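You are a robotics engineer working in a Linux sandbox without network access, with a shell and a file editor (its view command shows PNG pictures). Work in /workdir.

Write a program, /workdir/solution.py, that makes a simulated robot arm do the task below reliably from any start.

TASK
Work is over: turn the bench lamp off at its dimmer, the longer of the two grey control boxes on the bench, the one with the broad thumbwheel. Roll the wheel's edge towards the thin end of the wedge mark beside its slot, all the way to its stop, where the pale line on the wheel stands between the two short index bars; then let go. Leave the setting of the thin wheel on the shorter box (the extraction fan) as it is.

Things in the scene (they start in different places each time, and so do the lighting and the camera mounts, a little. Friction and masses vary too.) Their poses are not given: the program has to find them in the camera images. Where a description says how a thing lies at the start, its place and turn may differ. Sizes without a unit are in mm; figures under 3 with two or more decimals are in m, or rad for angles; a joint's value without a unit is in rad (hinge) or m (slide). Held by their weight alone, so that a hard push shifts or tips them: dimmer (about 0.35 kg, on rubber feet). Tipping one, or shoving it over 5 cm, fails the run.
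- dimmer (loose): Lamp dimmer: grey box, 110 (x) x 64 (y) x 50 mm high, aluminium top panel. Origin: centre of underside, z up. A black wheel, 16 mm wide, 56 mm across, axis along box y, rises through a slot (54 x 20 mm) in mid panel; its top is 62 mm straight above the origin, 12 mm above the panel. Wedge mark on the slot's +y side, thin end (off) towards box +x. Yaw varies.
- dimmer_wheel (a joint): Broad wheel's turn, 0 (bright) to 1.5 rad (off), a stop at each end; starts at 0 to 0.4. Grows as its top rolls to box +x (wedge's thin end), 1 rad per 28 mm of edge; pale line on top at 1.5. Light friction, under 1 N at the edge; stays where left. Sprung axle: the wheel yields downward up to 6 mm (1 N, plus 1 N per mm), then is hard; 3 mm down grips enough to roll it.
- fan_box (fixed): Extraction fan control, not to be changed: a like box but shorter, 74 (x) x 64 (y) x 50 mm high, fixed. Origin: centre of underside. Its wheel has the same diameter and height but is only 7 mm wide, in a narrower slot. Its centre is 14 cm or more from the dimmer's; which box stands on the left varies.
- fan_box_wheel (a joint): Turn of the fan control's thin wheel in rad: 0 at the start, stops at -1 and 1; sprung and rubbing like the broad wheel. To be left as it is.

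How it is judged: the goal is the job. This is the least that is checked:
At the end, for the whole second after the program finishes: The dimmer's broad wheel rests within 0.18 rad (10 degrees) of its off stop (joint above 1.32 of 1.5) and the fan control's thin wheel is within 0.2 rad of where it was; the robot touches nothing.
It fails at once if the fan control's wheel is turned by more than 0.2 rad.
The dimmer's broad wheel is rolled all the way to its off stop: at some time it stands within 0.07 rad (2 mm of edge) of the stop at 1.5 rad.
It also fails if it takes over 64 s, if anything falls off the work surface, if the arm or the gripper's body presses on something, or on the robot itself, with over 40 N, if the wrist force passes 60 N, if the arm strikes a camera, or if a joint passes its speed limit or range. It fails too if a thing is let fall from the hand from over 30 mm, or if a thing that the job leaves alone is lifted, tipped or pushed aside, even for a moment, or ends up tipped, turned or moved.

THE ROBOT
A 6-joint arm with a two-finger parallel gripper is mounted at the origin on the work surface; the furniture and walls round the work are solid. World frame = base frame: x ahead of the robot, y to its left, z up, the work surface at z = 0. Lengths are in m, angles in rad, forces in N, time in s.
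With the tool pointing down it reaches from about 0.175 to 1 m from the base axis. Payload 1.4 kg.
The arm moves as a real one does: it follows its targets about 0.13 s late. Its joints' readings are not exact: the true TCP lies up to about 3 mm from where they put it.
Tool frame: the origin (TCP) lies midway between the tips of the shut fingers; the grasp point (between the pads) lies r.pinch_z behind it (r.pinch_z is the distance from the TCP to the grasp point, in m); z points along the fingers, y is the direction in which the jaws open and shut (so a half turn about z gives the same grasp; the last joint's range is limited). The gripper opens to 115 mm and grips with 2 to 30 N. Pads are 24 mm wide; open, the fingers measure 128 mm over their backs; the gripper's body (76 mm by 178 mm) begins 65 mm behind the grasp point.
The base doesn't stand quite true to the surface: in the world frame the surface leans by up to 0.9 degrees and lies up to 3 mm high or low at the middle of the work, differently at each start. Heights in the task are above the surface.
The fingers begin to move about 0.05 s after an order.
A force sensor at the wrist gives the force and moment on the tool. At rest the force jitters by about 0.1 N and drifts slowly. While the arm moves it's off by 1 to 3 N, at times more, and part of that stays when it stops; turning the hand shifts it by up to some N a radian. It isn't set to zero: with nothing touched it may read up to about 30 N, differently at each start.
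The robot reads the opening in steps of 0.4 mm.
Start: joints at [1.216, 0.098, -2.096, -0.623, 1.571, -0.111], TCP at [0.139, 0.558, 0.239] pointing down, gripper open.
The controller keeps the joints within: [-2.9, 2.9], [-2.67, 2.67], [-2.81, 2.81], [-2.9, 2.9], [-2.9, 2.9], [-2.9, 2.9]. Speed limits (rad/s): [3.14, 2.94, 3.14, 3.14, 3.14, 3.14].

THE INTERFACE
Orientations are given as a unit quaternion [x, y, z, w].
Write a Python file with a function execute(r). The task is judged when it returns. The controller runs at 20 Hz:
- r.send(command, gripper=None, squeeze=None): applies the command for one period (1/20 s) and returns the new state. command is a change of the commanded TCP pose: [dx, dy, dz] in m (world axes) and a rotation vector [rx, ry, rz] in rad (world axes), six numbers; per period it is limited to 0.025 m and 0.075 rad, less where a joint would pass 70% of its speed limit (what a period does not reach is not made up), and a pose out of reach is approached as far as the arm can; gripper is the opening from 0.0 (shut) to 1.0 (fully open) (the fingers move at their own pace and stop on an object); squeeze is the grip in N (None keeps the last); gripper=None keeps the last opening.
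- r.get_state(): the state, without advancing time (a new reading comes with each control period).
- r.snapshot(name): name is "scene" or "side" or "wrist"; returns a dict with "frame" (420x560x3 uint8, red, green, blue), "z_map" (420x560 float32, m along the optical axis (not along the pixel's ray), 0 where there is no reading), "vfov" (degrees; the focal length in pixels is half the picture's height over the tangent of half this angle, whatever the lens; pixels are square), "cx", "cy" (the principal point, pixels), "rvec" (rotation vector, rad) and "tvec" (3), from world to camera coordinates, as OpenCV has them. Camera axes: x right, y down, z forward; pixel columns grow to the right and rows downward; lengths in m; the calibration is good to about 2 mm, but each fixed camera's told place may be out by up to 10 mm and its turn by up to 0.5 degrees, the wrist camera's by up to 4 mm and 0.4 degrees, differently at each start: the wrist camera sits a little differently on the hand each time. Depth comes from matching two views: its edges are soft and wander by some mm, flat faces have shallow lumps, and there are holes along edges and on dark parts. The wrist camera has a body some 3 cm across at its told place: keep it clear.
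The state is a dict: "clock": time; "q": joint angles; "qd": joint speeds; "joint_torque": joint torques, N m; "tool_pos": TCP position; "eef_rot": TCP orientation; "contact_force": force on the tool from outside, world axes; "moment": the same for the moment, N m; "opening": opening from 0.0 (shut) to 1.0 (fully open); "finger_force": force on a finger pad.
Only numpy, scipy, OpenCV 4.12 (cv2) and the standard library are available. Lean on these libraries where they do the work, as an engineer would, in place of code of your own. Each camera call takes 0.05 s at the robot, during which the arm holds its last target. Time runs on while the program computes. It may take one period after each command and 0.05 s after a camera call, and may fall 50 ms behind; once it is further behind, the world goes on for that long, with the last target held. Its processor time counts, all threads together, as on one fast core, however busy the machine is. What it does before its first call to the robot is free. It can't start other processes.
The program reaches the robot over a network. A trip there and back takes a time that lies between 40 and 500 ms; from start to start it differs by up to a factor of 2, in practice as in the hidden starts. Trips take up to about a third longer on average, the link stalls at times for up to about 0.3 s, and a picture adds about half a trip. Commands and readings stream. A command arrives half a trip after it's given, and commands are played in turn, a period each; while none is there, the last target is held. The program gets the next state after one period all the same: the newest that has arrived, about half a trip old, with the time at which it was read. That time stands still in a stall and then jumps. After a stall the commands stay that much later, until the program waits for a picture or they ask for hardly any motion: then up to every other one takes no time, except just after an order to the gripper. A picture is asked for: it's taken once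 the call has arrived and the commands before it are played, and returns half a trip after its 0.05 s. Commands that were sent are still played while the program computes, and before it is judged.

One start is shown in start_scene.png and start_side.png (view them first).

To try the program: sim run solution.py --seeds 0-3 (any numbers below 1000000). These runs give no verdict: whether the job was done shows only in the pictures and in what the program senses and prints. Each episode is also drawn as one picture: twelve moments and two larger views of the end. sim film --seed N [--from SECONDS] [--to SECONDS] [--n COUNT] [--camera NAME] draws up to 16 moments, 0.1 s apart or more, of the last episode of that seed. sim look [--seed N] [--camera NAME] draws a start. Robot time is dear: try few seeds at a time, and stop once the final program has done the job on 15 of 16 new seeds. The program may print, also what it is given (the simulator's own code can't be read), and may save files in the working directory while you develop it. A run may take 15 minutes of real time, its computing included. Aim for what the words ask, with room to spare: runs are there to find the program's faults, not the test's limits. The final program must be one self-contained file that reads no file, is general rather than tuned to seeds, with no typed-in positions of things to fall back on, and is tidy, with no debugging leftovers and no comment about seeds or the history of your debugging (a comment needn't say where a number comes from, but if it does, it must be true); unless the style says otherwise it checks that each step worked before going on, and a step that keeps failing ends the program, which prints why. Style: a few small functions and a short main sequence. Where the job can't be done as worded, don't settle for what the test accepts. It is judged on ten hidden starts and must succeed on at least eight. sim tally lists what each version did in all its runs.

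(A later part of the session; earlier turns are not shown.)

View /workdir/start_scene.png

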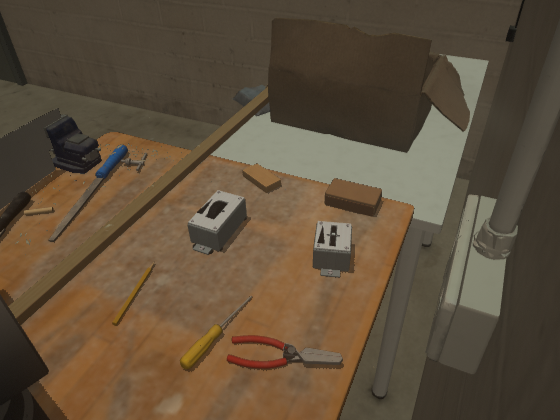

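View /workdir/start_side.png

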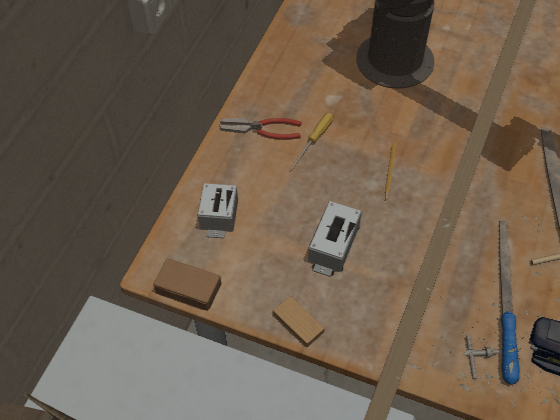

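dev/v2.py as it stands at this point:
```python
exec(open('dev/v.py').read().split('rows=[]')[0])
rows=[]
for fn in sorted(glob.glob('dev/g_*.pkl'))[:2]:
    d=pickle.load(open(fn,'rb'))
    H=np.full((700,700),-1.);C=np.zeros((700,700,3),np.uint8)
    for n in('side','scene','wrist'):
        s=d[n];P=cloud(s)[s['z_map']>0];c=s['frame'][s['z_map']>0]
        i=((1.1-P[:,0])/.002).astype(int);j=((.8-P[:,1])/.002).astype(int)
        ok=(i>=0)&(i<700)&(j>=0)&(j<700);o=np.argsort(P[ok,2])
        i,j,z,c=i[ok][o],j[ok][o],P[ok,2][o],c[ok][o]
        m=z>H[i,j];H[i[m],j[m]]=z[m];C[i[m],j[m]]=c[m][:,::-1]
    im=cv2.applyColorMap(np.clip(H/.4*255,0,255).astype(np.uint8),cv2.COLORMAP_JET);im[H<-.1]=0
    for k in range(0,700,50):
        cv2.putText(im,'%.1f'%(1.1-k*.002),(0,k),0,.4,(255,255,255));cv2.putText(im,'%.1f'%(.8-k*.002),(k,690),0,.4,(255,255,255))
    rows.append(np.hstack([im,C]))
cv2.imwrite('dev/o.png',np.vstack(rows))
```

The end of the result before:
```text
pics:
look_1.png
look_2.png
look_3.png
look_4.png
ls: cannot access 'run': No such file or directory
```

```bash
cd /workdir; cat > dev/base.py <<'E'
import cv2
import numpy as np
from scipy.spatial.transform import Rotation, Slerp
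cv2.setNumThreads(1)
DT=0.05
PANEL_Z=0.05
def intrinsics(shot):
    f = shot["frame"].shape[0] / 2 / np.tan(np.radians(shot["vfov"]) / 2)
    return np.array([[f, 0, shot["cx"]], [0, f, shot["cy"]], [0, 0, 1]])

def cloud(shot):
    z = shot["z_map"]
    v, u = np.nonzero(z > 0)
    rays = np.column_stack([u, v, np.ones(len(u))]) @ np.linalg.inv(intrinsics(shot)).T
    points = (rays * z[v, u, None] - shot["tvec"]) @ cv2.Rodrigues(shot["rvec"])[0]
    return points, shot["frame"][v, u]

def fit_plane(points, tolerances):
    design = np.column_stack([points[:, :2], np.ones(len(points))])
    plane = np.array([0, 0, np.median(points[:, 2])])
    for tolerance in tolerances:
        near = np.abs(design @ plane - points[:, 2]) < tolerance
        plane = np.linalg.lstsq(design[near], points[near, 2], rcond=None)[0]
    return plane

def find_boxes(shot):
    points, colours = cloud(shot)
    keep = (np.hypot(points[:,0],points[:,1])<0.9)&(np.abs(points[:,2])<0.12)
    points, colours = points[keep], colours[keep]
    plane = fit_plane(points[np.abs(points[:,2])<0.025][::10], (0.015,0.008,0.005))
    height = points[:,2]-points[:,:2]@plane[:2]-plane[2]
    cell=0.004
    raised=height>0.04
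    points,colours,height=points[raised],colours[raised],height[raised]
    ij=((points[:,:2]+0.9)/cell).astype(int)
    grid=np.zeros((451,451),np.uint8); grid[ij[:,0],ij[:,1]]=1
    grid=cv2.morphologyEx(grid,cv2.MORPH_CLOSE,np.ones((3,3),np.uint8))
    grid=cv2.morphologyEx(grid,cv2.MORPH_OPEN,np.ones((3,3),np.uint8))
    n,labels=cv2.connectedComponents(grid)
    label=labels[ij[:,0],ij[:,1]]
    out=[]
    for k in range(1,n):
        m=label==k
        if m.sum()<150: continue
        c,(a,b),ang=cv2.minAreaRect(points[m,:2].astype(np.float32))
        if a<b: a,b,ang=b,a,ang+90
        col=np.median(colours[m],axis=0)
        out.append((np.array(c),a,b,np.radians(ang),np.median(height[m]),np.percentile(height[m],95),col))
    return out

def down(yaw):
    return Rotation.from_euler("xz", [np.pi, yaw])

class Arm:
    def __init__(s,r):
        s.r=r; s.state=r.get_state(); s.pos=s.state['tool_pos'].copy(); s.rot=Rotation.from_quat(s.state['eef_rot']); s.log=[]
    def step(s,pos,rot,gripper=None):
        s.state=s.r.send(np.r_[pos-s.pos,(rot*s.rot.inv()).as_rotvec()],gripper=gripper)
        s.pos,s.rot=np.array(pos),rot
        s.log.append(np.r_[s.state['clock'],s.pos,s.state['tool_pos'],s.state['contact_force'],s.state['opening']])
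    def move(s,pos,rot=None,speed=0.2,gripper=None):
        rot=s.rot if rot is None else rot
        p0,r0=s.pos,s.rot; turn=(rot*r0.inv()).as_rotvec()
        n=int(max(np.linalg.norm(pos-p0)/speed,np.linalg.norm(turn)/0.7,0.2)/DT)+1
        for u in (1-np.cos(np.linspace(0,np.pi,n+1)[1:]))/2:
            s.step(p0+u*(pos-p0),Rotation.from_rotvec(u*turn)*r0,gripper)
    def hold(s,t,gripper=None):
        for _ in range(round(t/DT)): s.step(s.pos,s.rot,gripper)
E
cat > dev/t.py <<'E'
exec(open('dev/base.py').read())
import pickle,glob
np.set_printoptions(precision=3,suppress=True)
for fn in sorted(glob.glob('dev/g_*.pkl')):
    d=pickle.load(open(fn,'rb'))
    for n in('scene','side'):
        print(fn,n)
        for b in find_boxes(d[n]): print('  ',b[0],np.array(b[1:6]),b[6])
E
python3 dev/t.py
```

```text
dev/g_24609.pkl scene
   [ 0.433 -0.166] [0.117 0.063 0.645 0.05  0.057] [151. 149. 128.]
   [0.517 0.484] [0.205 0.117 2.58  0.078 0.115] [87. 80. 67.]
   [0.527 0.051] [0.075 0.069 0.896 0.05  0.057] [129. 126. 109.]
dev/g_24609.pkl side
   [0.03  0.048] [0.03  0.01  2.916 0.07  0.101] [36. 34. 31.]
   [ 0.054 -0.012] [0.098 0.042 1.26  0.073 0.102] [39. 37. 34.]
   [ 0.14  -0.421] [0.135 0.016 3.119 0.069 0.101] [75. 68. 58.]
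   [ 0.242 -0.418] [0.036 0.009 0.09  0.075 0.103] [76. 68. 59.]
   [ 0.302 -0.415] [0.076 0.012 3.073 0.076 0.105] [75. 68. 59.]
   [ 0.434 -0.169] [0.113 0.063 0.564 0.048 0.054] [146. 144. 136.]
   [ 0.498 -0.419] [0.06  0.01  3.029 0.078 0.108] [75. 67. 58.]
   [0.528 0.049] [0.072 0.069 2.458 0.049 0.055] [143. 142. 133.]
   [0.568 0.412] [0.063 0.039 0.011 0.066 0.075] [60. 56. 58.]
   [ 0.562 -0.42 ] [0.028 0.01  3.116 0.077 0.108] [76. 68. 59.]
   [ 0.694 -0.418] [0.204 0.015 3.136 0.078 0.111] [75. 68. 59.]
dev/g_6288.pkl scene
   [ 0.417 -0.008] [0.111 0.073 2.707 0.049 0.055] [151. 148. 139.]
   [ 0.434 -0.183] [0.075 0.073 2.249 0.05  0.057] [146. 141. 134.]
   [0.396 0.495] [0.024 0.011 3.024 0.063 0.093] [60.5 57.  51. ]
   [0.442 0.496] [0.06  0.014 3.115 0.077 0.11 ] [60. 57. 51.]
   [0.539 0.464] [0.135 0.115 2.959 0.074 0.109] [58. 55. 51.]
dev/g_6288.pkl side
   [0.058 0.009] [0.088 0.036 1.668 0.095 0.134] [33. 32. 30.]
   [ 0.316 -0.417] [0.36  0.019 3.127 0.09  0.137] [98. 91. 81.]
   [ 0.433 -0.011] [0.114 0.069 2.841 0.048 0.057] [150. 149. 148.]
   [ 0.445 -0.185] [0.075 0.073 0.643 0.051 0.056] [147. 147. 146.]
   [ 0.532 -0.416] [0.04  0.011 0.002 0.099 0.137] [98. 91. 81.]
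   [0.575 0.43 ] [0.064 0.05  0.173 0.067 0.074] [56. 54. 59.]
   [ 0.574 -0.416] [0.012 0.008 0.104 0.089 0.137] [99. 92. 82.]
   [ 0.666 -0.417] [0.084 0.011 3.141 0.097 0.136] [98. 90. 81.]
   [ 0.75  -0.417] [0.06  0.011 3.093 0.096 0.136] [99. 92. 82.]
   [ 0.79  -0.415] [0.012 0.008 0.135 0.096 0.136] [99. 92. 82.]
dev/g_76723.pkl scene
   [0.466 0.472] [0.259 0.138 3.019 0.079 0.117] [60. 57. 51.]
   [ 0.483 -0.192] [0.115 0.062 0.023 0.049 0.058] [146. 145. 136.]
   [ 0.548 -0.017] [0.071 0.069 0.513 0.048 0.057] [102.  101.5  96. ]
dev/g_76723.pkl side
   [0.054 0.005] [0.104 0.032 1.615 0.092 0.124] [28. 26. 25.]
   [ 0.38  -0.418] [0.48  0.022 3.125 0.081 0.116] [63. 57. 51.]
   [ 0.489 -0.195] [0.121 0.066 0.103 0.05  0.058] [135. 133. 131.]
   [ 0.557 -0.021] [0.064 0.063 0.488 0.05  0.056] [136. 135. 132.]
   [0.565 0.423] [0.073 0.057 0.142 0.066 0.074] [54. 51. 53.]
   [ 0.686 -0.419] [0.06  0.011 3.085 0.079 0.112] [63. 57. 51.]
   [ 0.764 -0.421] [0.064 0.016 3.115 0.077 0.113] [63. 58. 52.]
dev/g_84242.pkl scene
   [0.5   0.449] [0.215 0.108 0.026 0.074 0.104] [72. 69. 61.]
   [0.563 0.043] [0.113 0.076 2.649 0.049 0.057] [140. 136. 126.]
   [ 0.578 -0.121] [0.084 0.062 0.086 0.049 0.055] [157. 151. 140.]
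dev/g_84242.pkl side
   [0.035 0.02 ] [0.101 0.037 2.043 0.075 0.114] [34. 32. 31.]
   [ 0.196 -0.417] [0.144 0.021 0.006 0.084 0.12 ] [86. 79. 71.]
   [ 0.526 -0.418] [0.444 0.018 0.007 0.085 0.123] [85. 79. 71.]
   [0.557 0.049] [0.12  0.065 2.743 0.05  0.06 ] [154. 151. 148.]
   [ 0.568 -0.112] [0.081 0.059 0.083 0.048 0.056] [152. 149. 146.]
   [0.557 0.415] [0.064 0.025 0.159 0.064 0.071] [48. 46. 50.]
   [ 0.774 -0.419] [0.028 0.008 3.083 0.082 0.122] [85.5 79.  71. ]
```

```bash
cd /workdir; cat dev/base.py > dev/p2.py; cat >> dev/p2.py <<'E'
import pickle
def execute(r):
    a=Arm(r); tag=int(abs(a.state['contact_force'][0])*1e4)
    sc=r.snapshot('scene')
    b=[b for b in find_boxes(sc) if abs(b[4]-.05)<.007 and .095<b[1]<.135][0]
    c,yaw=b[0],b[3]; bear=np.arctan2(c[1],c[0])
    yaw=bear+(yaw-bear+np.pi/2)%np.pi-np.pi/2
    e=np.array([np.cos(yaw),np.sin(yaw)])
    a.move(np.r_[c-0.06*e,0.24],down(yaw),speed=.25)
    a.move(np.r_[c-0.06*e,0.11],speed=.15)
    a.hold(.5)
    d={'scene':sc,'coarse':b}
    d['w1']=r.snapshot('wrist');a.hold(.1);d['s1']=a.state
    print(a.pos,a.state['tool_pos'],a.state['clock'])
    a.hold(2,gripper=0.)
    d['w2']=r.snapshot('wrist');a.hold(.1);d['s2']=a.state
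    a.move(np.r_[c-0.03*e,0.085],speed=.1);a.hold(.5)
    d['w3']=r.snapshot('wrist');a.hold(.1);d['s3']=a.state
    print(a.pos,a.state['tool_pos'],a.state['clock'])
    d['log']=np.array(a.log)
    pickle.dump(d,open('/workdir/dev/w_%d.pkl'%tag,'wb'))
E
sim run dev/p2.py --seeds 0-2; cat > dev/t.py <<'E'
import pickle,glob,cv2,numpy as np
rows=[]
for fn in sorted(glob.glob('dev/w_*.pkl')):
    d=pickle.load(open(fn,'rb'))
    rows.append(np.hstack([d[k]['frame'][...,::-1] for k in('w1','w2','w3')]))
cv2.imwrite('dev/o.png',np.vstack(rows))
E
python3 dev/t.py
```

View /workdir/dev/o.png

```text
seed 0: ran (11.04 s)
  peaks (forces smoothed over 0.04 s; joint_speed as a share of its limit): {'wrist_N': 1.1, 'joint_speed': 0.26}
  printed:
    [0.51005635 0.07171295 0.11      ] [0.51027863 0.0718318  0.11116241] 5.075
    [0.53648772 0.05752201 0.085     ] [0.53683553 0.05745892 0.08625496] 9.375
seed 1: ran (11.49 s)
  peaks (forces smoothed over 0.04 s; joint_speed as a share of its limit): {'wrist_N': 0.72, 'joint_speed': 0.41}
  printed:
    [ 0.38525714 -0.20215504  0.11      ] [ 0.38544957 -0.20212176  0.11101314] 5.6083
    [ 0.40923136 -0.18412072  0.085     ] [ 0.40943401 -0.18415377  0.08589239] 9.875
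seed 2: ran (10.86 s)
  peaks (forces smoothed over 0.04 s; joint_speed as a share of its limit): {'wrist_N': 0.75, 'joint_speed': 0.32}
  printed:
    [0.36233917 0.01749209 0.11      ] [0.36238198 0.01763884 0.11065912] 4.9833
    [0.38955191 0.00486406 0.085     ] [0.38985541 0.00484243 0.08601815] 9.2083
seed 0 drawn, picture: /workdir/pics/film_7_0.png
seed 1 drawn, picture: /workdir/pics/film_7_1.png
seed 2 drawn, picture: /workdir/pics/film_7_2.png
3 run
```

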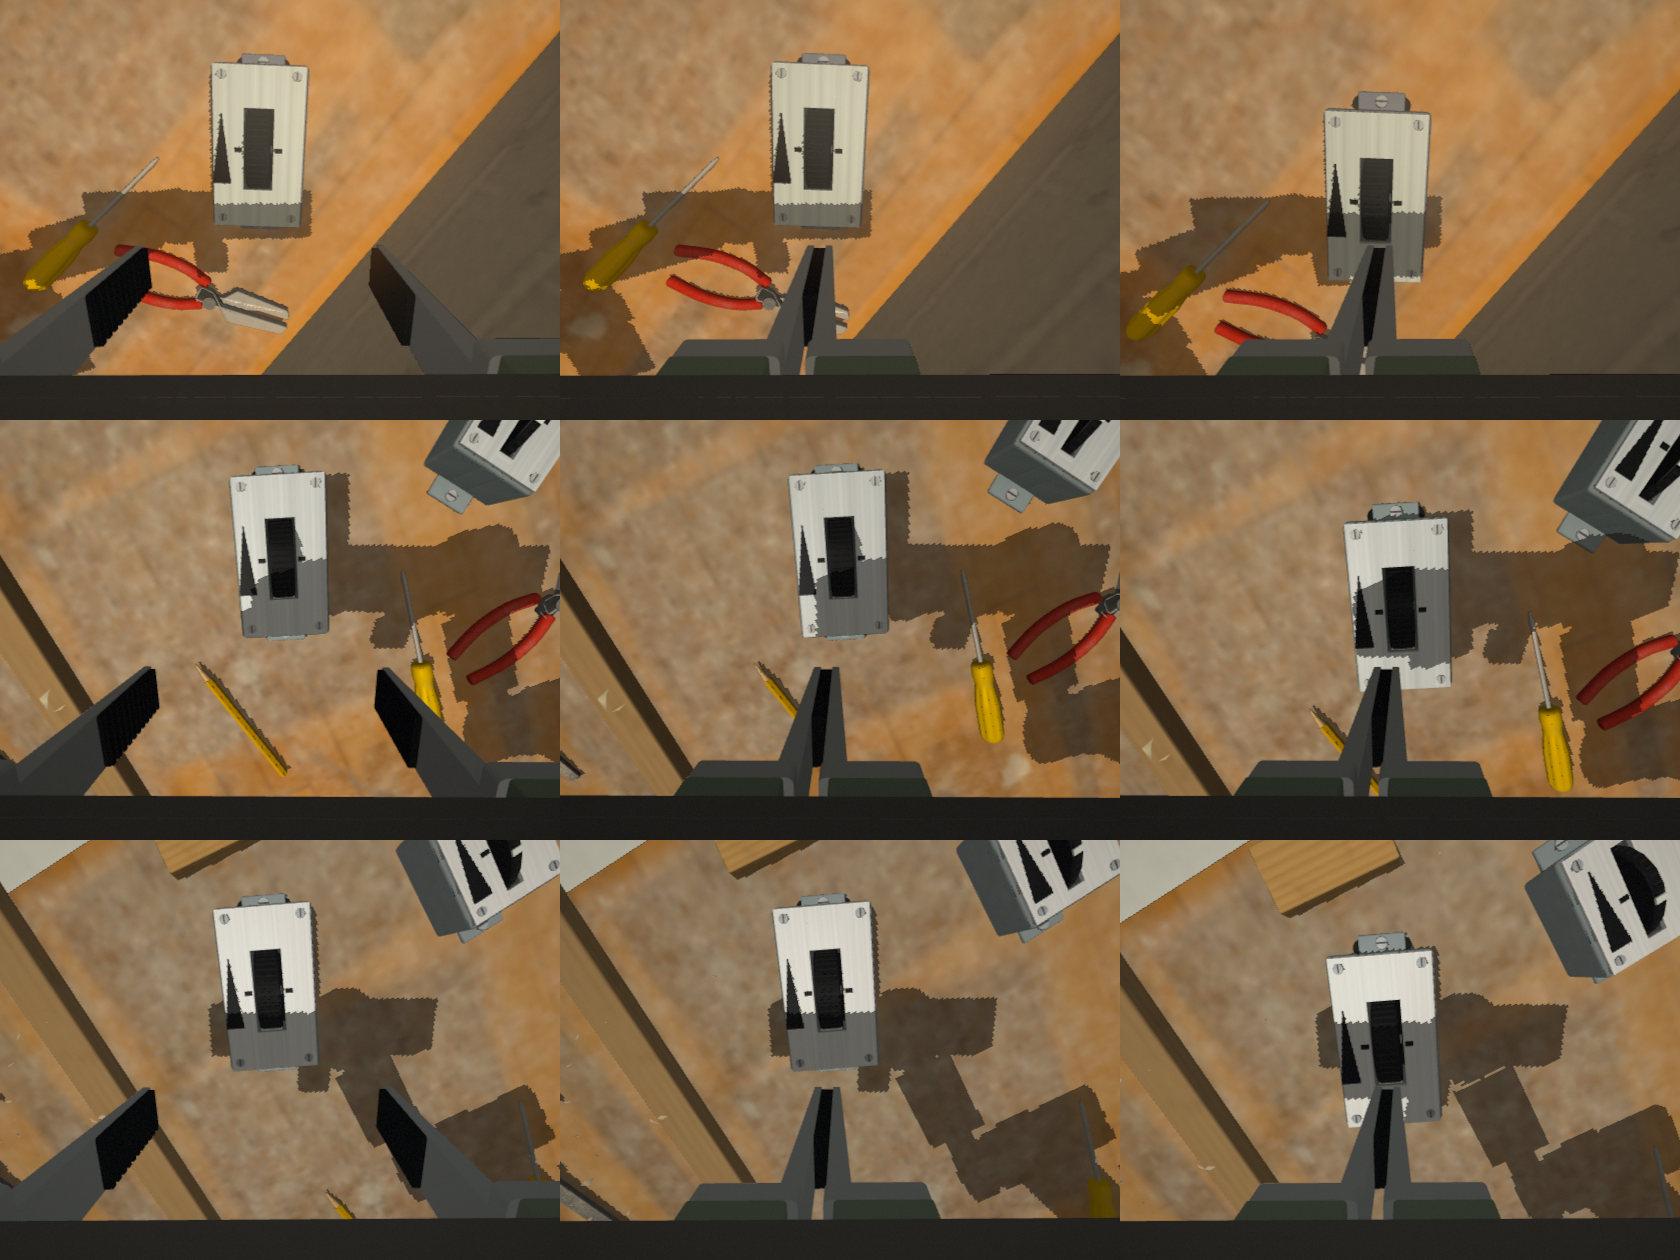

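```bash
cd /workdir; cat > dev/t.py <<'E'
exec(open('dev/base.py').read())
import pickle,glob
np.set_printoptions(precision=4,suppress=True)
def rectify(shot,origin,yaw,half=(.07,.045),px=.00025):
    x,y=np.meshgrid(np.arange(-half[0],half[0]+1e-9,px),np.arange(half[1],-half[1]-1e-9,-px))
    P=origin+np.dstack([x,y,0*x])@Rotation.from_euler('z',yaw).as_matrix().T
    c=(P@cv2.Rodrigues(shot['rvec'])[0].T+shot['tvec'])@intrinsics(shot).T
    return cv2.remap(shot['frame'],(c[...,:2]/c[...,2:]).astype(np.float32),None,cv2.INTER_CUBIC)
rows=[]
for fn in sorted(glob.glob('dev/w_*.pkl')):
    d=pickle.load(open(fn,'rb'));b=d['coarse'];row=[]
    for k in('w1','w3'):
        P,_=cloud(d[k]);m=(np.linalg.norm(P[:,:2]-b[0],axis=1)<.06)&(abs(P[:,2]-.05)<.015)
        pl=fit_plane(P[m],(.005,.003,.002));z=pl@np.r_[b[0],1];print(fn,k,pl,z)
        row.append(rectify(d[k],np.r_[b[0],z],b[3])[...,::-1])
    s=d['s2'];P,_=cloud(d['w2']);T=Rotation.from_quat(s['eef_rot']).as_matrix();L=(P-s['tool_pos'])@T
    for z in np.arange(-.03,.006,.004):
        m=(abs(L[:,2]-z)<.002)&(abs(L[:,1])<.02)&(abs(L[:,0])<.03)
        if m.sum()>3:print('  %.3f'%z,m.sum(),np.percentile(L[m,0],[5,50,95]),np.percentile(L[m,1],[2,50,98]))
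    f=d['w2']['frame'][...,::-1].copy()
    f=cv2.resize(f[230:320,220:310],None,fx=4,fy=4,interpolation=cv2.INTER_NEAREST)
    for p in([0,0,0],[.012,0,0],[.012,.0065,0],[.012,-.0065,0]):
        c=intrinsics(d['w2'])@(cv2.Rodrigues(d['w2']['rvec'])[0]@(s['tool_pos']+T@p)+d['w2']['tvec']);c=c[:2]/c[2]
        cv2.circle(f,(int((c[0]-220+.5)*4),int((c[1]-230+.5)*4)),2,(0,0,255),-1)
    row.append(cv2.resize(f,(361,361)))
    rows.append(np.hstack(row))
cv2.imwrite('dev/o.png',np.vstack(rows))
L=d['log']
for l in L[::3]: print(l)
E
python3 dev/t.py
```

View /workdir/dev/o.png

View /workdir/pics/film_7_1.png

```text
dev/w_24609.pkl w1 [-0.0231  0.0061  0.0643] 0.053309757760825464
dev/w_24609.pkl w3 [-0.0238  0.0057  0.0645] 0.05328371159769221
  -0.030 137 [0.0044 0.0096 0.0105] [-0.0119 -0.0029  0.0047]
  -0.026 116 [0.0063 0.0096 0.0105] [-0.0118 -0.0039  0.0038]
  -0.022 115 [-0.0002  0.0093  0.0104] [-0.014  -0.0018  0.0045]
  -0.018 111 [0.0054 0.0093 0.0104] [-0.01   -0.0028  0.0044]
  -0.014 95 [0.0001 0.0097 0.0104] [-0.0151 -0.0034  0.0036]
  -0.010 62 [0.0046 0.0096 0.0102] [-0.0111 -0.0021  0.0033]
  -0.006 25 [-0.01    0.0088  0.0095] [-0.0175 -0.0023  0.0036]
  -0.002 14 [-0.0112  0.0066  0.008 ] [-0.0103 -0.0005  0.0038]
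  0.002 17 [-0.0156  0.0032  0.0068] [-0.0189 -0.0006  0.0038]
dev/w_6288.pkl w1 [-0.0052  0.0123  0.0514] 0.04914342681010304
dev/w_6288.pkl w3 [-0.0058  0.0131  0.0519] 0.04937660196283205
  -0.030 131 [0.0024 0.0079 0.0086] [-0.009  -0.0004  0.0077]
  -0.026 122 [0.0056 0.0078 0.0085] [-0.01   -0.0007  0.0075]
  -0.022 106 [-0.0004  0.0078  0.0087] [-0.0092  0.0017  0.0081]
  -0.018 96 [0.0055 0.0078 0.0086] [-0.0067  0.0009  0.0071]
  -0.014 100 [0.0007 0.0076 0.0085] [-0.0129  0.0009  0.0075]
  -0.010 85 [-0.0003  0.0076  0.0086] [-0.0111  0.001   0.0074]
  -0.006 58 [-0.0006  0.0073  0.0087] [-0.0089  0.0002  0.0074]
  -0.002 30 [-0.002   0.0062  0.0081] [-0.0091  0.0003  0.007 ]
  0.002 15 [-0.0091  0.0044  0.0065] [-0.0133 -0.0013  0.0071]
dev/w_84242.pkl w1 [-0.0057  0.0188  0.057 ] 0.054577710774850324
dev/w_84242.pkl w3 [-0.0064  0.0194  0.0576] 0.054833669709623827
  -0.030 109 [-0.004   0.0089  0.0097] [-0.0099 -0.0005  0.0103]
  -0.026 96 [0.0021 0.0084 0.0095] [-0.009  -0.001   0.0087]
  -0.022 126 [0.0005 0.0085 0.0093] [-0.0086 -0.0005  0.0097]
  -0.018 107 [0.0019 0.0086 0.0094] [-0.0077  0.0015  0.0084]
  -0.014 98 [-0.0001  0.0086  0.0096] [-0.0091  0.001   0.008 ]
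  -0.010 81 [-0.0066  0.0085  0.0095] [-0.0121  0.0001  0.0086]
  -0.006 41 [-0.0103  0.0076  0.0089] [-0.0128  0.0004  0.0077]
  -0.002 26 [-0.0082  0.0062  0.0079] [-0.0086  0.0042  0.0092]
  0.002 15 [-0.0159  0.0045  0.0067] [-0.0107  0.0009  0.0096]
[  0.4333   0.1391   0.5575   0.2381   0.1388   0.5579   0.2381   8.3906
  16.2907 -27.35     0.9992]
[  0.5667   0.1442   0.5508   0.2381   0.1388   0.5579   0.2381   8.388
  16.1859 -27.3719   0.9992]
[  0.7167   0.1551   0.5365   0.2381   0.1388   0.5579   0.2381   8.413
  16.3012 -27.3103   0.9992]
[  0.9      0.1716   0.5149   0.2382   0.1389   0.5578   0.2381   8.118
  16.4186 -27.5063   0.9992]
[  1.0583   0.1931   0.4867   0.2383   0.1434   0.5525   0.2382   7.9778
  17.2185 -27.4067   0.9992]
[  1.2083   0.2189   0.4529   0.2385   0.1537   0.5384   0.2382   8.8602
  17.4659 -27.7699   0.9992]
[  1.3167   0.2482   0.4146   0.2386   0.1648   0.5239   0.2386   7.0621
  16.7877 -27.9896   0.9992]
[  1.45     0.28     0.373    0.2388   0.182    0.5015   0.2389   8.1581
  15.5229 -27.629    0.9992]
[  1.65     0.3132   0.3295   0.239    0.2145   0.4594   0.2394   8.7534
  17.3916 -26.4987   0.9992]
[  1.8083   0.3468   0.2855   0.2391   0.2446   0.4197   0.2397   8.0505
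  17.0678 -28.2705   0.9992]
[  1.9333   0.3796   0.2425   0.2393   0.2706   0.3856   0.2399   9.8166
  16.431  -26.8552   0.9992]
[  2.0917   0.4107   0.2018   0.2395   0.3052   0.3403   0.2403   8.8128
  16.5094 -27.5853   0.9992]
[  2.2083   0.4389   0.1649   0.2396   0.3312   0.3062   0.2406   6.9294
  15.7471 -27.2789   0.9992]
[  2.4      0.4634   0.1328   0.2398   0.373    0.2505   0.2407   8.9999
  15.6318 -28.3783   0.9992]
[  2.5083   0.4833   0.1068   0.2399   0.3952   0.2203   0.2407   7.8755
  14.7341 -28.3829   0.9992]
[  2.6917   0.498    0.0875   0.2399   0.431    0.1735   0.241    8.3657
  15.5551 -27.6578   0.9992]
[  2.8667   0.507    0.0757   0.24     0.4559   0.1408   0.2406   8.8762
  15.2325 -27.2527   0.9992]
[  2.9667   0.5101   0.0717   0.24     0.4675   0.1249   0.2408   9.197
  16.104  -26.9266   0.9992]
[  3.1417   0.5101   0.0717   0.2313   0.4888   0.0976   0.2411   8.8679
  15.1466 -27.2898   0.9992]
[  3.3083   0.5101   0.0717   0.2075   0.5027   0.0804   0.2407   9.6158
  14.4876 -27.739    0.9992]
[  3.4583   0.5101   0.0717   0.175    0.5087   0.0732   0.2404   8.8202
  15.4917 -27.1387   0.9992]
[  3.5583   0.5101   0.0717   0.1425   0.5101   0.0722   0.24     8.8177
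  15.1395 -27.4604   0.9992]
[  3.75     0.5101   0.0717   0.1187   0.5114   0.0722   0.224    8.763
  15.4817 -27.2165   0.9992]
[  3.8583   0.5101   0.0717   0.11     0.5109   0.0722   0.2035   9.104
  15.457  -27.2673   0.9992]
[  4.0417   0.5101   0.0717   0.11     0.5102   0.0722   0.1621   8.7247
  15.2624 -26.843    0.9992]
[  4.1917   0.5101   0.0717   0.11     0.5092   0.0722   0.1312   9.4378
  14.5787 -27.6524   0.9992]
[  4.2833   0.5101   0.0717   0.11     0.5087   0.0722   0.1177   8.7837
  15.4489 -27.9453   0.9992]
[  5.075    0.5101   0.0717   0.11     0.5103   0.0718   0.1112   8.7142
  15.2438 -27.6003   0.9992]
[  5.275    0.5101   0.0717   0.11     0.5101   0.0718   0.1106   8.5682
  15.1621 -27.3604   0.9992]
[  5.4      0.5101   0.0717   0.11     0.5101   0.0718   0.1105   8.5791
  15.4186 -27.4899   0.9992]
[  5.5667   0.5101   0.0717   0.11     0.5101   0.0718   0.1105   8.6222
  15.2405 -27.3696   0.9992]
[  5.7417   0.5101   0.0717   0.11     0.5101   0.0718   0.1105   8.7295
  15.3016 -27.3551   0.8509]
[  5.8583   0.5101   0.0717   0.11     0.5101   0.0718   0.1105   8.7202
  15.3991 -27.4151   0.693 ]
[  6.025    0.5101   0.0717   0.11     0.5102   0.0718   0.1105   8.7152
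  15.3505 -27.3945   0.4609]
[  6.1583   0.5101   0.0717   0.11     0.5102   0.0718   0.1105   8.7002
  15.3614 -27.405    0.2772]
[  6.2833   0.5101   0.0717   0.11     0.5102   0.0718   0.1105   8.5973
  15.3561 -27.4814   0.1031]
[  6.4833   0.5101   0.0717   0.11     0.5102   0.0718   0.1105   8.6677
  15.3796 -27.4017   0.0032]
[  6.625    0.5101   0.0717   0.11     0.5102   0.0718   0.1105   8.6146
  15.3587 -27.3787   0.0032]
[  6.7917   0.5101   0.0717   0.11     0.5102   0.0718   0.1105   8.719
  15.3858 -27.3927   0.0032]
[  6.9333   0.5101   0.0717   0.11     0.5102   0.0718   0.1105   8.6866
  15.3889 -27.3488   0.0032]
[  7.0667   0.5101   0.0717   0.11     0.5102   0.0718   0.1105   8.6711
  15.3613 -27.3829   0.0032]
[  7.8417   0.5101   0.0717   0.11     0.5102   0.0718   0.1105   8.7466
  15.3689 -27.3938   0.0032]
[  8.       0.5182   0.0673   0.1023   0.5102   0.0718   0.1105   8.7389
  15.4296 -27.3917   0.0032]
[  8.1167   0.5326   0.0596   0.0887   0.5102   0.0718   0.1105   8.6964
  15.4107 -27.4011   0.0032]
[  8.275    0.5365   0.0575   0.085    0.5104   0.0717   0.1104   8.5968
  15.5202 -27.2603   0.0032]
[  8.4417   0.5365   0.0575   0.085    0.519    0.0675   0.1044   7.9908
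  15.1519 -26.9158   0.0032]
[  8.5833   0.5365   0.0575   0.085    0.5316   0.0605   0.0903   9.3404
  15.1745 -28.4438   0.0032]
[  8.7083   0.5365   0.0575   0.085    0.5356   0.0576   0.0834   9.0757
  15.005  -27.5471   0.0032]
```

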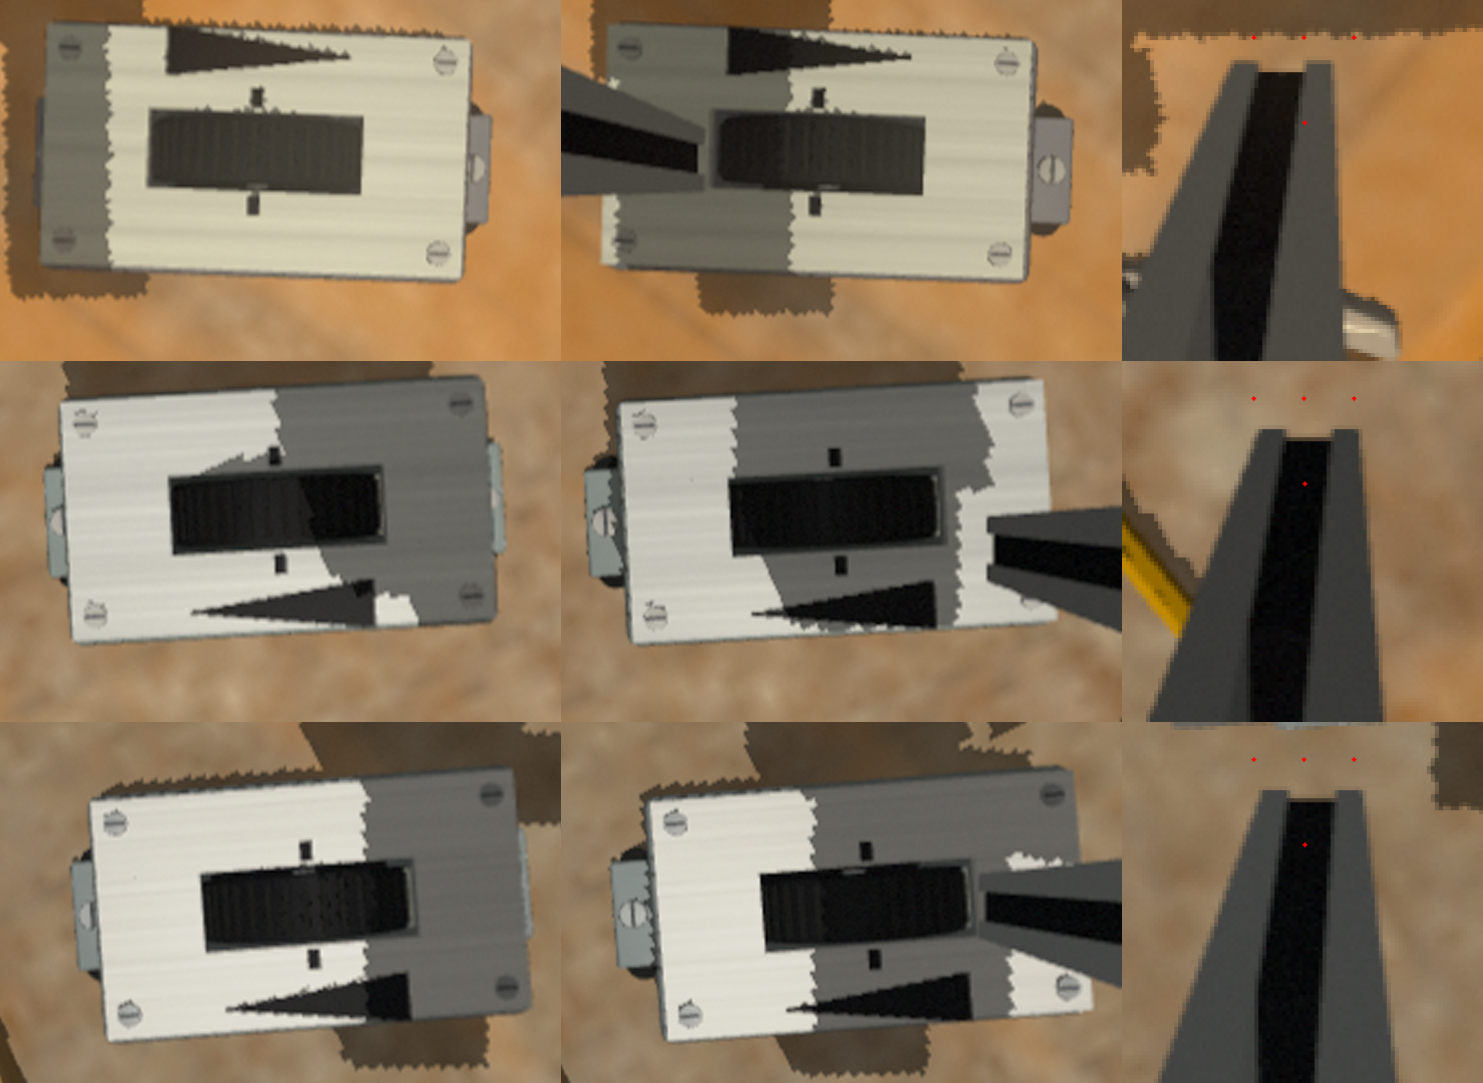

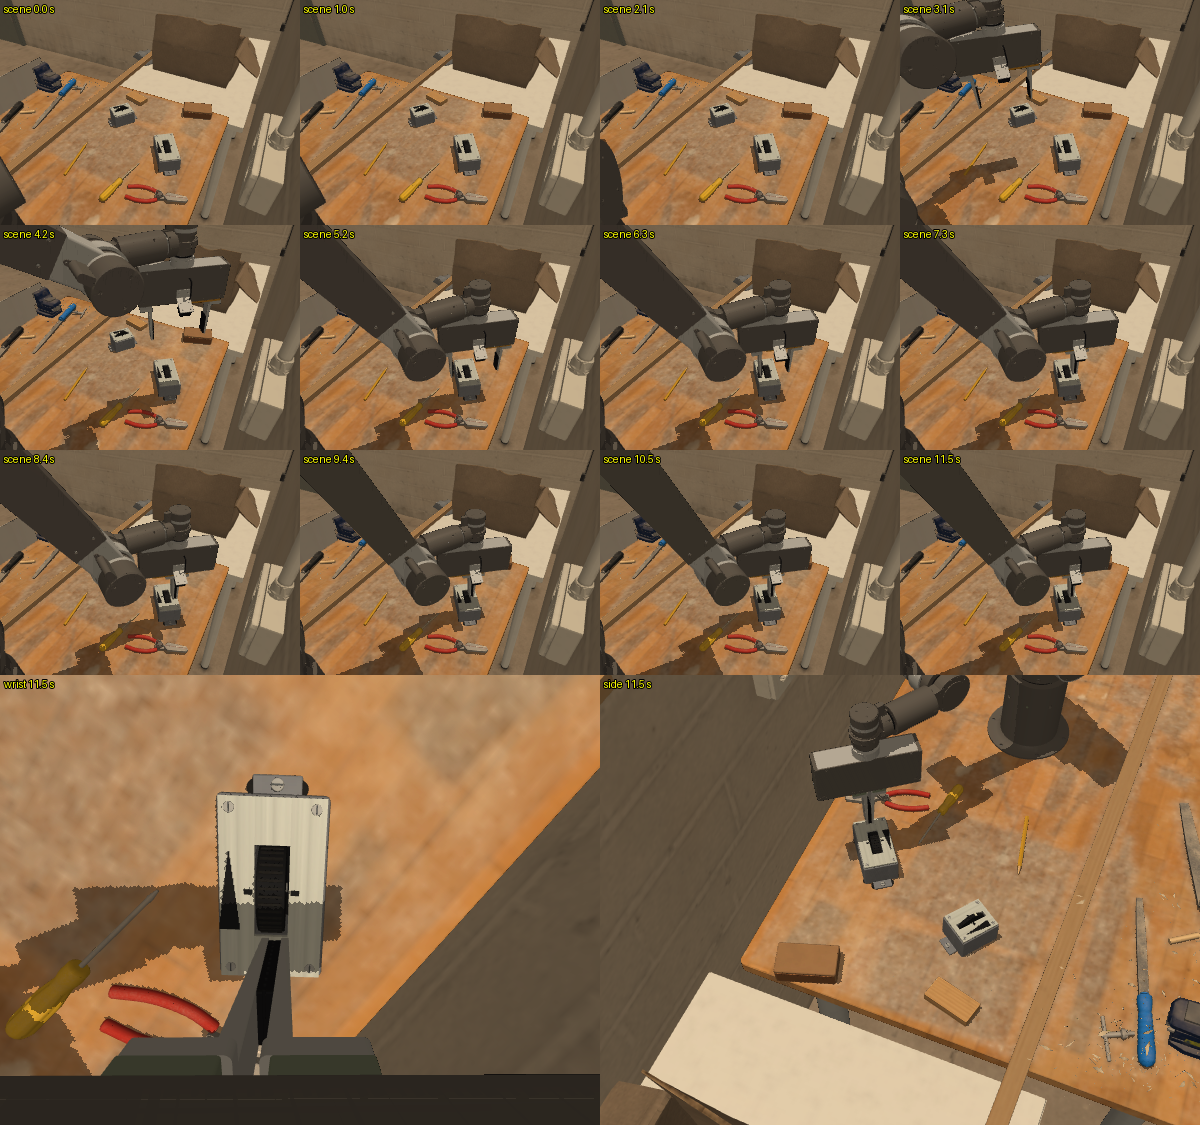

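```bash
cd /workdir; cat > solution.py <<'E'
"""Turn the bench lamp off by rolling the dimmer's thumbwheel to its stop.

A fixed camera picks out the longer box, the wrist camera reads its panel, and
the shut fingertips feel for the wheel and stroke it until the pale line stands
between the index bars.
"""
from collections import namedtuple

import cv2
import numpy as np
from scipy.spatial.transform import Rotation

PERIOD = 0.05
UP = np.array([0.0, 0.0, 1.0])

# The dimmer (m, N).
BOX_LENGTH, BOX_WIDTH, BOX_HEIGHT = 0.110, 0.064, 0.050
FAN_BOX_LENGTH = 0.074
WHEEL_RADIUS = 0.028
WHEEL_RISE = 0.012          # top of the wheel above the panel
AXLE_PRELOAD, AXLE_RATE = 1.0, 1000.0

# The way it is worked (m, N, s).
VIEW_BACK, VIEW_UP = 0.050, 0.042   # TCP from the panel's centre for a clear wrist view
HOVER = 0.008               # fingertips above the wheel between strokes
PRESS = 0.0033              # how far the wheel is held down during a stroke
MAX_STROKE = 0.024
OVERRUN = 0.002             # extra travel that seats the wheel on its stop
LINE_TOLERANCE = 0.0008
FORCE_LIMIT = 15.0
LAST_STROKE_TIME = 50.0
PIXEL = 0.0005              # scale of the rectified panel image

Panel = namedtuple("Panel", "centre yaw")   # yaw points to the wedge's thin end


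class StepFailed(Exception):
    """A step did not work; the message says why."""


def heading(yaw):
    return np.array([np.cos(yaw), np.sin(yaw), 0.0])


# ---------------------------------------------------------------- vision

def intrinsics(shot):
    focal = shot["frame"].shape[0] / 2 / np.tan(np.radians(shot["vfov"]) / 2)
    return np.array([[focal, 0, shot["cx"]], [0, focal, shot["cy"]], [0, 0, 1]])


def point_cloud(shot):
    v, u = np.nonzero(shot["z_map"] > 0)
    rays = np.column_stack([u, v, np.ones(len(u))]) @ np.linalg.inv(intrinsics(shot)).T
    return (rays * shot["z_map"][v, u, None] - shot["tvec"]) @ cv2.Rodrigues(shot["rvec"])[0]


def brightness_at(shot, points):
    """Grey values of the picture at a grid of world points."""
    pixels = (points @ cv2.Rodrigues(shot["rvec"])[0].T + shot["tvec"]) @ intrinsics(shot).T
    grey = cv2.cvtColor(shot["frame"], cv2.COLOR_RGB2GRAY).astype(np.float32)
    return cv2.remap(grey, np.float32(pixels[..., :2] / pixels[..., 2:]), None, cv2.INTER_LINEAR)


def fit_level(points, tolerances):
    """Coefficients (a, b, c) of the dominant near-level plane z = a x + b y + c."""
    if len(points) < 200:
        raise StepFailed("too few depth readings on a flat face")
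    design = np.column_stack([points[:, :2], np.ones(len(points))])
    plane = np.median(points[:, 2]) * UP
    for tolerance in tolerances:
        near = np.abs(design @ plane - points[:, 2]) < tolerance
        plane = np.linalg.lstsq(design[near], points[near, 2], rcond=None)[0]
    return plane


def clusters(points, cell=0.004):
    """Split points into the patches that hang together when seen from above."""
    index = tuple(((points[:, :2] - points[:, :2].min(axis=0)) / cell).astype(int).T + 2)
    grid = np.zeros(np.max(index, axis=1) + 3, np.uint8)
    grid[index] = 1
    for operation in (cv2.MORPH_CLOSE, cv2.MORPH_OPEN):
        grid = cv2.morphologyEx(grid, operation, np.ones((3, 3), np.uint8))
    count, labels = cv2.connectedComponents(grid)
    return [points[labels[index] == label] for label in range(1, count)]


def spot_dimmer(shot):
    """Rough panel pose from a fixed camera; the yaw may be half a turn out."""
    points = point_cloud(shot)
    points = points[(np.hypot(*points[:, :2].T) < 0.9) & (np.abs(points[:, 2]) < 0.12)]
    bench = fit_level(points[np.abs(points[:, 2]) < 0.025][::10], (0.015, 0.008, 0.005))
    points[:, 2] -= points[:, :2] @ bench[:2] + bench[2]
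    found = []
    for top in clusters(points[points[:, 2] > BOX_HEIGHT - 0.01]):
        if len(top) < 150 or abs(np.median(top[:, 2]) - BOX_HEIGHT) > 0.007:
            continue
        centre, size, angle = cv2.minAreaRect(np.float32(top[:, :2]))
        misfit = np.hypot(max(size) - BOX_LENGTH, min(size) - BOX_WIDTH)
        if misfit < 0.025 and max(size) > (BOX_LENGTH + FAN_BOX_LENGTH) / 2:
            yaw = np.radians(angle + 90 * (size[0] < size[1]))
            found.append((misfit, Panel(np.r_[centre, bench @ np.r_[centre, 1] + BOX_HEIGHT], yaw)))
    if not found:
        raise StepFailed("no box of the dimmer's size is in view")
    return min(found, key=lambda item: item[0])[1]


def edge_field(image):
    """Gradient directions of the log brightness, which shadows hardly alter."""
    image = cv2.GaussianBlur(np.log(image + 10), (0, 0), 1.2)
    gradient = np.dstack([cv2.Scharr(image, -1, 1, 0), cv2.Scharr(image, -1, 0, 1)]) / 32
    return gradient / (np.linalg.norm(gradient, axis=2, keepdims=True) + 0.04)


def panel_grid(half_length, half_width):
    """Panel coordinates (x, y, 0) of a rectified image's pixels."""
    nx, ny = round(half_length / PIXEL), round(half_width / PIXEL)
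    y, x = np.mgrid[-ny:ny + 1, -nx:nx + 1] * PIXEL
    return np.dstack([x, y, np.zeros_like(x)])


def panel_template():
    """Edges of the panel's dark marks: slot, index bars and wedge."""
    x, y, _ = panel_grid(0.034, 0.034).transpose(2, 0, 1) * 1000
    slot = (np.abs(x) < 26.9) & (np.abs(y) < 9.9)
    bars = (np.abs(x) < 1.4) & (np.abs(np.abs(y) - 13.5) < 2.2)
    wedge = (x > -23.2) & (np.abs(y - 25) < 5.7 * (24 - x) / 47)
    return edge_field(np.where(slot | bars | wedge, 40, 200).astype(np.float32))


def match_panel(shot, centre, yaw, template):
    """Best (score, pose) of the template at one yaw within 20 mm of a centre."""
    turn = Rotation.from_euler("z", yaw).as_matrix()
    edges = edge_field(brightness_at(shot, centre + panel_grid(0.054, 0.054) @ turn.T))
    scores = cv2.matchTemplate(edges, template, cv2.TM_CCORR) / np.sum(template ** 2)
    _, score, _, peak = cv2.minMaxLoc(scores)
    shift = (np.array(peak) - len(scores) // 2) * PIXEL
    return score, Panel(centre + turn[:, :2] @ shift, yaw)


def read_panel(shot, guess):
    """Exact panel pose from the wrist camera, with the wedge settling its direction."""
    points = point_cloud(shot)
    offset = points - guess.centre
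    face = points[(np.hypot(*offset[:, :2].T) < 0.05) & (np.abs(offset[:, 2]) < 0.02)]
    centre = guess.centre.copy()
    centre[2] = fit_level(face, (0.005, 0.003, 0.002)) @ np.r_[centre[:2], 1]
    template = panel_template()

    def best(yaws):
        return max((match_panel(shot, centre, yaw, template) for yaw in yaws), key=lambda m: m[0])

    sweep = guess.yaw + np.radians(np.arange(-16, 17, 4))
    rough = best(np.r_[sweep, sweep + np.pi])[1]
    score, panel = best(rough.yaw + np.radians(np.arange(-3, 4)))
    reversed_score = best([panel.yaw + np.pi])[0]
    if score < 0.45 or score - reversed_score < 0.08:
        raise StepFailed(f"slot and wedge not recognised (match {score:.2f}, reversed {reversed_score:.2f})")
    return panel


def edge_to_go(shot, panel):
    """Length of wheel edge between the pale line and the index bars; None if it is hidden."""
    arc = np.arange(-0.005, 0.0235, 0.0001)
    angle, y = np.meshgrid(arc / WHEEL_RADIUS, np.linspace(-0.005, 0.005, 11))
    rim = np.dstack([-WHEEL_RADIUS * np.sin(angle), y, WHEEL_RISE - WHEEL_RADIUS * (1 - np.cos(angle))])
    turn = Rotation.from_euler("z", panel.yaw).as_matrix()
    profile = np.median(brightness_at(shot, panel.centre + rim @ turn.T), axis=0)
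    dark, peak = np.median(profile), profile.max()
    pale = np.nonzero(profile > (dark + peak) / 2)[0]
    if peak < 1.5 * dark + 15 or np.ptp(arc[pale]) > 0.006:
        return None
    return arc[pale].mean()


# ---------------------------------------------------------------- motion

class Arm:
    """Keeps track of the commanded pose and streams smooth moves."""

    def __init__(self, r):
        self.r = r
        self.state = r.get_state()
        self.pos = np.array(self.state["tool_pos"])
        self.rot = Rotation.from_quat(self.state["eef_rot"])

    def step(self, pos, rot):
        self.state = self.r.send(np.r_[pos - self.pos, (rot * self.rot.inv()).as_rotvec()], gripper=0.0)
        self.pos, self.rot = pos, rot

    def move(self, goal, speed, rot=None, tare=None):
        """Straight move; with a tare it gives up when the force grows too large."""
        start, start_rot = self.pos, self.rot
        turn = np.zeros(3) if rot is None else (rot * start_rot.inv()).as_rotvec()
        duration = max(np.linalg.norm(goal - start) / speed, np.linalg.norm(turn) / 0.6, 0.4)
        for share in (1 - np.cos(np.linspace(0, np.pi, int(duration / PERIOD) + 1)[1:])) / 2:
            self.step(start + share * (goal - start), Rotation.from_rotvec(share * turn) * start_rot)
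            if tare is not None and np.linalg.norm(self.state["contact_force"] - tare) > FORCE_LIMIT:
                raise StepFailed("the fingers met something hard")

    def settle(self):
        """Hold until the arm rests at its target; returns the mean wrist force there."""
        resting = {}
        for tick in range(80):
            self.step(self.pos, self.rot)
            state = self.state
            if np.linalg.norm(state["tool_pos"] - self.pos) > 0.004 or np.abs(state["qd"]).max() > 0.006:
                resting.clear()
                continue
            resting[state["clock"]] = state["contact_force"]
            if tick >= 18 and len(resting) >= 4:
                return np.mean(list(resting.values())[-4:], axis=0)
        raise StepFailed("the arm did not come to rest at its target")


# ---------------------------------------------------------------- the job

def find_dimmer(r):
    for camera in ("scene", "side", "scene"):
        try:
            return spot_dimmer(r.snapshot(camera))
        except StepFailed as error:
            print(f"{camera} camera: {error}")
    raise StepFailed("the dimmer was not found")


def approach(arm, panel):
    """Travel high to the dimmer, the hand in line with it and its camera facing outwards."""
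    bearing = np.arctan2(panel.centre[1], panel.centre[0])
    yaw = bearing + (panel.yaw - bearing + np.pi / 2) % np.pi - np.pi / 2
    above = np.r_[(panel.centre - VIEW_BACK * heading(yaw))[:2], arm.pos[2]]
    arm.move(above, 0.25, Rotation.from_euler("xz", [np.pi, yaw]))


def inspect(arm, panel):
    """Look at the dimmer from close by; returns its panel and the edge still to roll."""
    for extra in (0.0, 0.015, 0.03):
        back = arm.rot.apply([-VIEW_BACK - extra, 0, 0])
        arm.move(panel.centre + back + (VIEW_UP + extra) * UP, 0.10)
        arm.settle()
        shot = arm.r.snapshot("wrist")
        try:
            panel = read_panel(shot, panel)
            return panel, edge_to_go(shot, panel)
        except StepFailed as error:
            print(f"wrist camera: {error}")
    raise StepFailed("the dimmer's panel could not be read")


def feel_wheel(arm, panel):
    """Commanded height at which the fingertips just touch the top of the wheel."""
    top = panel.centre + WHEEL_RISE * UP
    along = heading(panel.yaw) * np.sign(arm.rot.apply([1, 0, 0]) @ heading(panel.yaw))
    arm.move(top + 0.010 * UP, 0.06, Rotation.from_euler("xz", [np.pi, np.arctan2(along[1], along[0])]))
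    tare = arm.settle()
    sag = arm.state["tool_pos"][2] - arm.pos[2]
    for _ in range(200):
        if arm.state["contact_force"][2] - tare[2] > 2.0:
            push = arm.settle()[2] - tare[2]
            if push > 2.0:
                return arm.pos[2] + min((push - AXLE_PRELOAD) / AXLE_RATE, 0.006)
        if arm.pos[2] < top[2] - 0.011:
            break
        # The target never leads the last reading by much, however slow the link is.
        lowest = arm.state["tool_pos"][2] - sag - 0.002
        arm.step(arm.pos - np.clip(arm.pos[2] - lowest, 0, 0.00025) * UP, arm.rot)
    raise StepFailed("the fingers did not find the wheel")


def stroke(arm, panel, touch_height, length):
    """Press the wheel down, roll its edge towards off, and lift; returns the force pressed with."""
    top = np.r_[panel.centre[:2], touch_height]
    half = heading(panel.yaw) * length / 2
    arm.move(np.r_[arm.pos[:2], max(arm.pos[2], touch_height + HOVER)], 0.03)
    arm.move(top - half + HOVER * UP, 0.06)
    tare = arm.settle()
    arm.move(top - half - PRESS * UP, 0.015, tare=tare)
    arm.move(top + half - PRESS * UP, 0.012, tare=tare)
    force = arm.settle() - tare
    arm.move(top + half + HOVER * UP, 0.02)
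    return force


def turn_off(arm, panel):
    panel, to_go = inspect(arm, panel)
    touch_height = feel_wheel(arm, panel)
    while arm.state["clock"] < LAST_STROKE_TIME:
        length = MAX_STROKE if to_go is None else min(max(to_go, 0) + OVERRUN, MAX_STROKE)
        force = stroke(arm, panel, touch_height, length)
        panel, to_go = inspect(arm, panel)
        print(f"stroke {length * 1000:.1f} mm, force {force[2]:.1f} {force @ heading(panel.yaw):.1f}, to go {to_go}")
        if to_go is not None and to_go < LINE_TOLERANCE:
            return
    raise StepFailed("the wheel did not reach its stop in time")


def execute(r):
    arm = Arm(r)
    try:
        panel = find_dimmer(r)
        approach(arm, panel)
        turn_off(arm, panel)
        print("Lamp off: the pale line stands between the index bars.")
    except StepFailed as error:
        print(f"Stopped: {error}.")
        arm.move(arm.pos + 0.04 * UP, 0.06)
E
cat > dev/t.py <<'E'
import sys;sys.path.insert(0,'.')
from solution import *
import pickle,glob,time
for fn in sorted(glob.glob('dev/w_*.pkl')):
    d=pickle.load(open(fn,'rb'));t=time.process_time();g=spot_dimmer(d['scene']);print(g,time.process_time()-t)
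    for k in('w1','w2','w3'):
        t=time.process_time();p=read_panel(d[k],g);t=time.process_time()-t
        T=panel_template()
        print(' ',p,edge_to_go(d[k],p),t,match_panel(d[k],p.centre,p.yaw,T)[0],match_panel(d[k],p.centre,p.yaw+np.pi,T)[0])
rows=[]
for fn in sorted(glob.glob('dev/w_*.pkl')):
    d=pickle.load(open(fn,'rb'));p=read_panel(d['w3'],spot_dimmer(d['scene']))
    im=brightness_at(d['w3'],p.centre+panel_grid(.034,.034)@Rotation.from_euler('z',p.yaw).as_matrix().T)
    rows.append(np.dstack([im,im,np.maximum(im,255*(np.linalg.norm(T,axis=2)>.85))]))
cv2.imwrite('dev/o.png',cv2.resize(np.hstack(rows),None,fx=4,fy=4,interpolation=0))
E
python3 dev/t.py
cat > dev/wrap.py <<'E'

import pickle
_execute=execute
class Rec:
    def __init__(s,r): s.r=r;s.log=[];s.shots=[];s.cmd=np.array(r.get_state()['tool_pos']);s.pinch_z=r.pinch_z
    def get_state(s): return s.r.get_state()
    def send(s,c,**k):
        st=s.r.send(c,**k);s.cmd=s.cmd+c[:3]
        s.log.append(np.r_[st['clock'],s.cmd,st['tool_pos'],st['contact_force'],np.abs(st['qd']).max()]);return st
    def snapshot(s,n):
        x=s.r.snapshot(n);s.shots.append((n,len(s.log),x));return x
def execute(r):
    R=Rec(r);tag=int(abs(r.get_state()['contact_force'][0])*1e4)
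    try:_execute(R)
    finally:
        print('tag',tag);pickle.dump({'log':np.array(R.log),'shots':R.shots},open('/workdir/dev/r_%d.pkl'%tag,'wb'))
E
```

View /workdir/dev/o.png

```text
Panel(centre=array([ 0.43325013, -0.16612053,  0.04892304]), yaw=np.float64(0.6413409889742826)) 0.124638833
  Panel(centre=array([ 0.42391958, -0.16407335,  0.0533085 ]), yaw=np.float64(0.6064344039343961)) None 0.5132893839999999 0.9339407086372375 0.5421276688575745
  Panel(centre=array([ 0.42391958, -0.16407335,  0.05329347]), yaw=np.float64(0.6064344039343961)) None 0.4934531529999999 0.9346564412117004 0.5438206791877747
  Panel(centre=array([ 0.4246154 , -0.16419922,  0.05327118]), yaw=np.float64(0.6064344039343961)) None 0.4898442780000001 0.940692126750946 0.5214716792106628
Panel(centre=array([ 0.41676465, -0.00776396,  0.04654725]), yaw=np.float64(2.7071177622934868)) 0.05883265400000015
  Panel(centre=array([ 0.41424552, -0.01537343,  0.04915647]), yaw=np.float64(5.90107029344311)) None 0.5116786429999998 0.9667516350746155 0.5547800064086914
  Panel(centre=array([ 0.41424552, -0.01537343,  0.04918248]), yaw=np.float64(5.90107029344311)) None 0.4994915350000002 0.9636919498443604 0.5573157668113708
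  Panel(centre=array([ 0.41424552, -0.01537343,  0.04938442]), yaw=np.float64(5.90107029344311)) None 0.485551863 0.9915987849235535 0.5878585577011108
Panel(centre=array([0.56291908, 0.04333106, 0.05499588]), yaw=np.float64(2.6488641095042293)) 0.06848885800000026
  Panel(centre=array([0.55694623, 0.0471159 , 0.05457086]), yaw=np.float64(5.860269933173796)) None 0.5276938150000001 0.9789626002311707 0.5338762402534485
  Panel(centre=array([0.55694623, 0.0471159 , 0.05455619]), yaw=np.float64(5.860269933173796)) None 0.5172808440000001 0.979561448097229 0.5467847585678101
  Panel(centre=array([0.55694623, 0.0471159 , 0.05483672]), yaw=np.float64(5.860269933173796)) None 0.5007535750000001 0.9546625018119812 0.5055732131004333
[ WARN:0@2.520] global loadsave.cpp:1063 imwrite_ Unsupported depth image for selected encoder is fallbacked to CV_8U.
```

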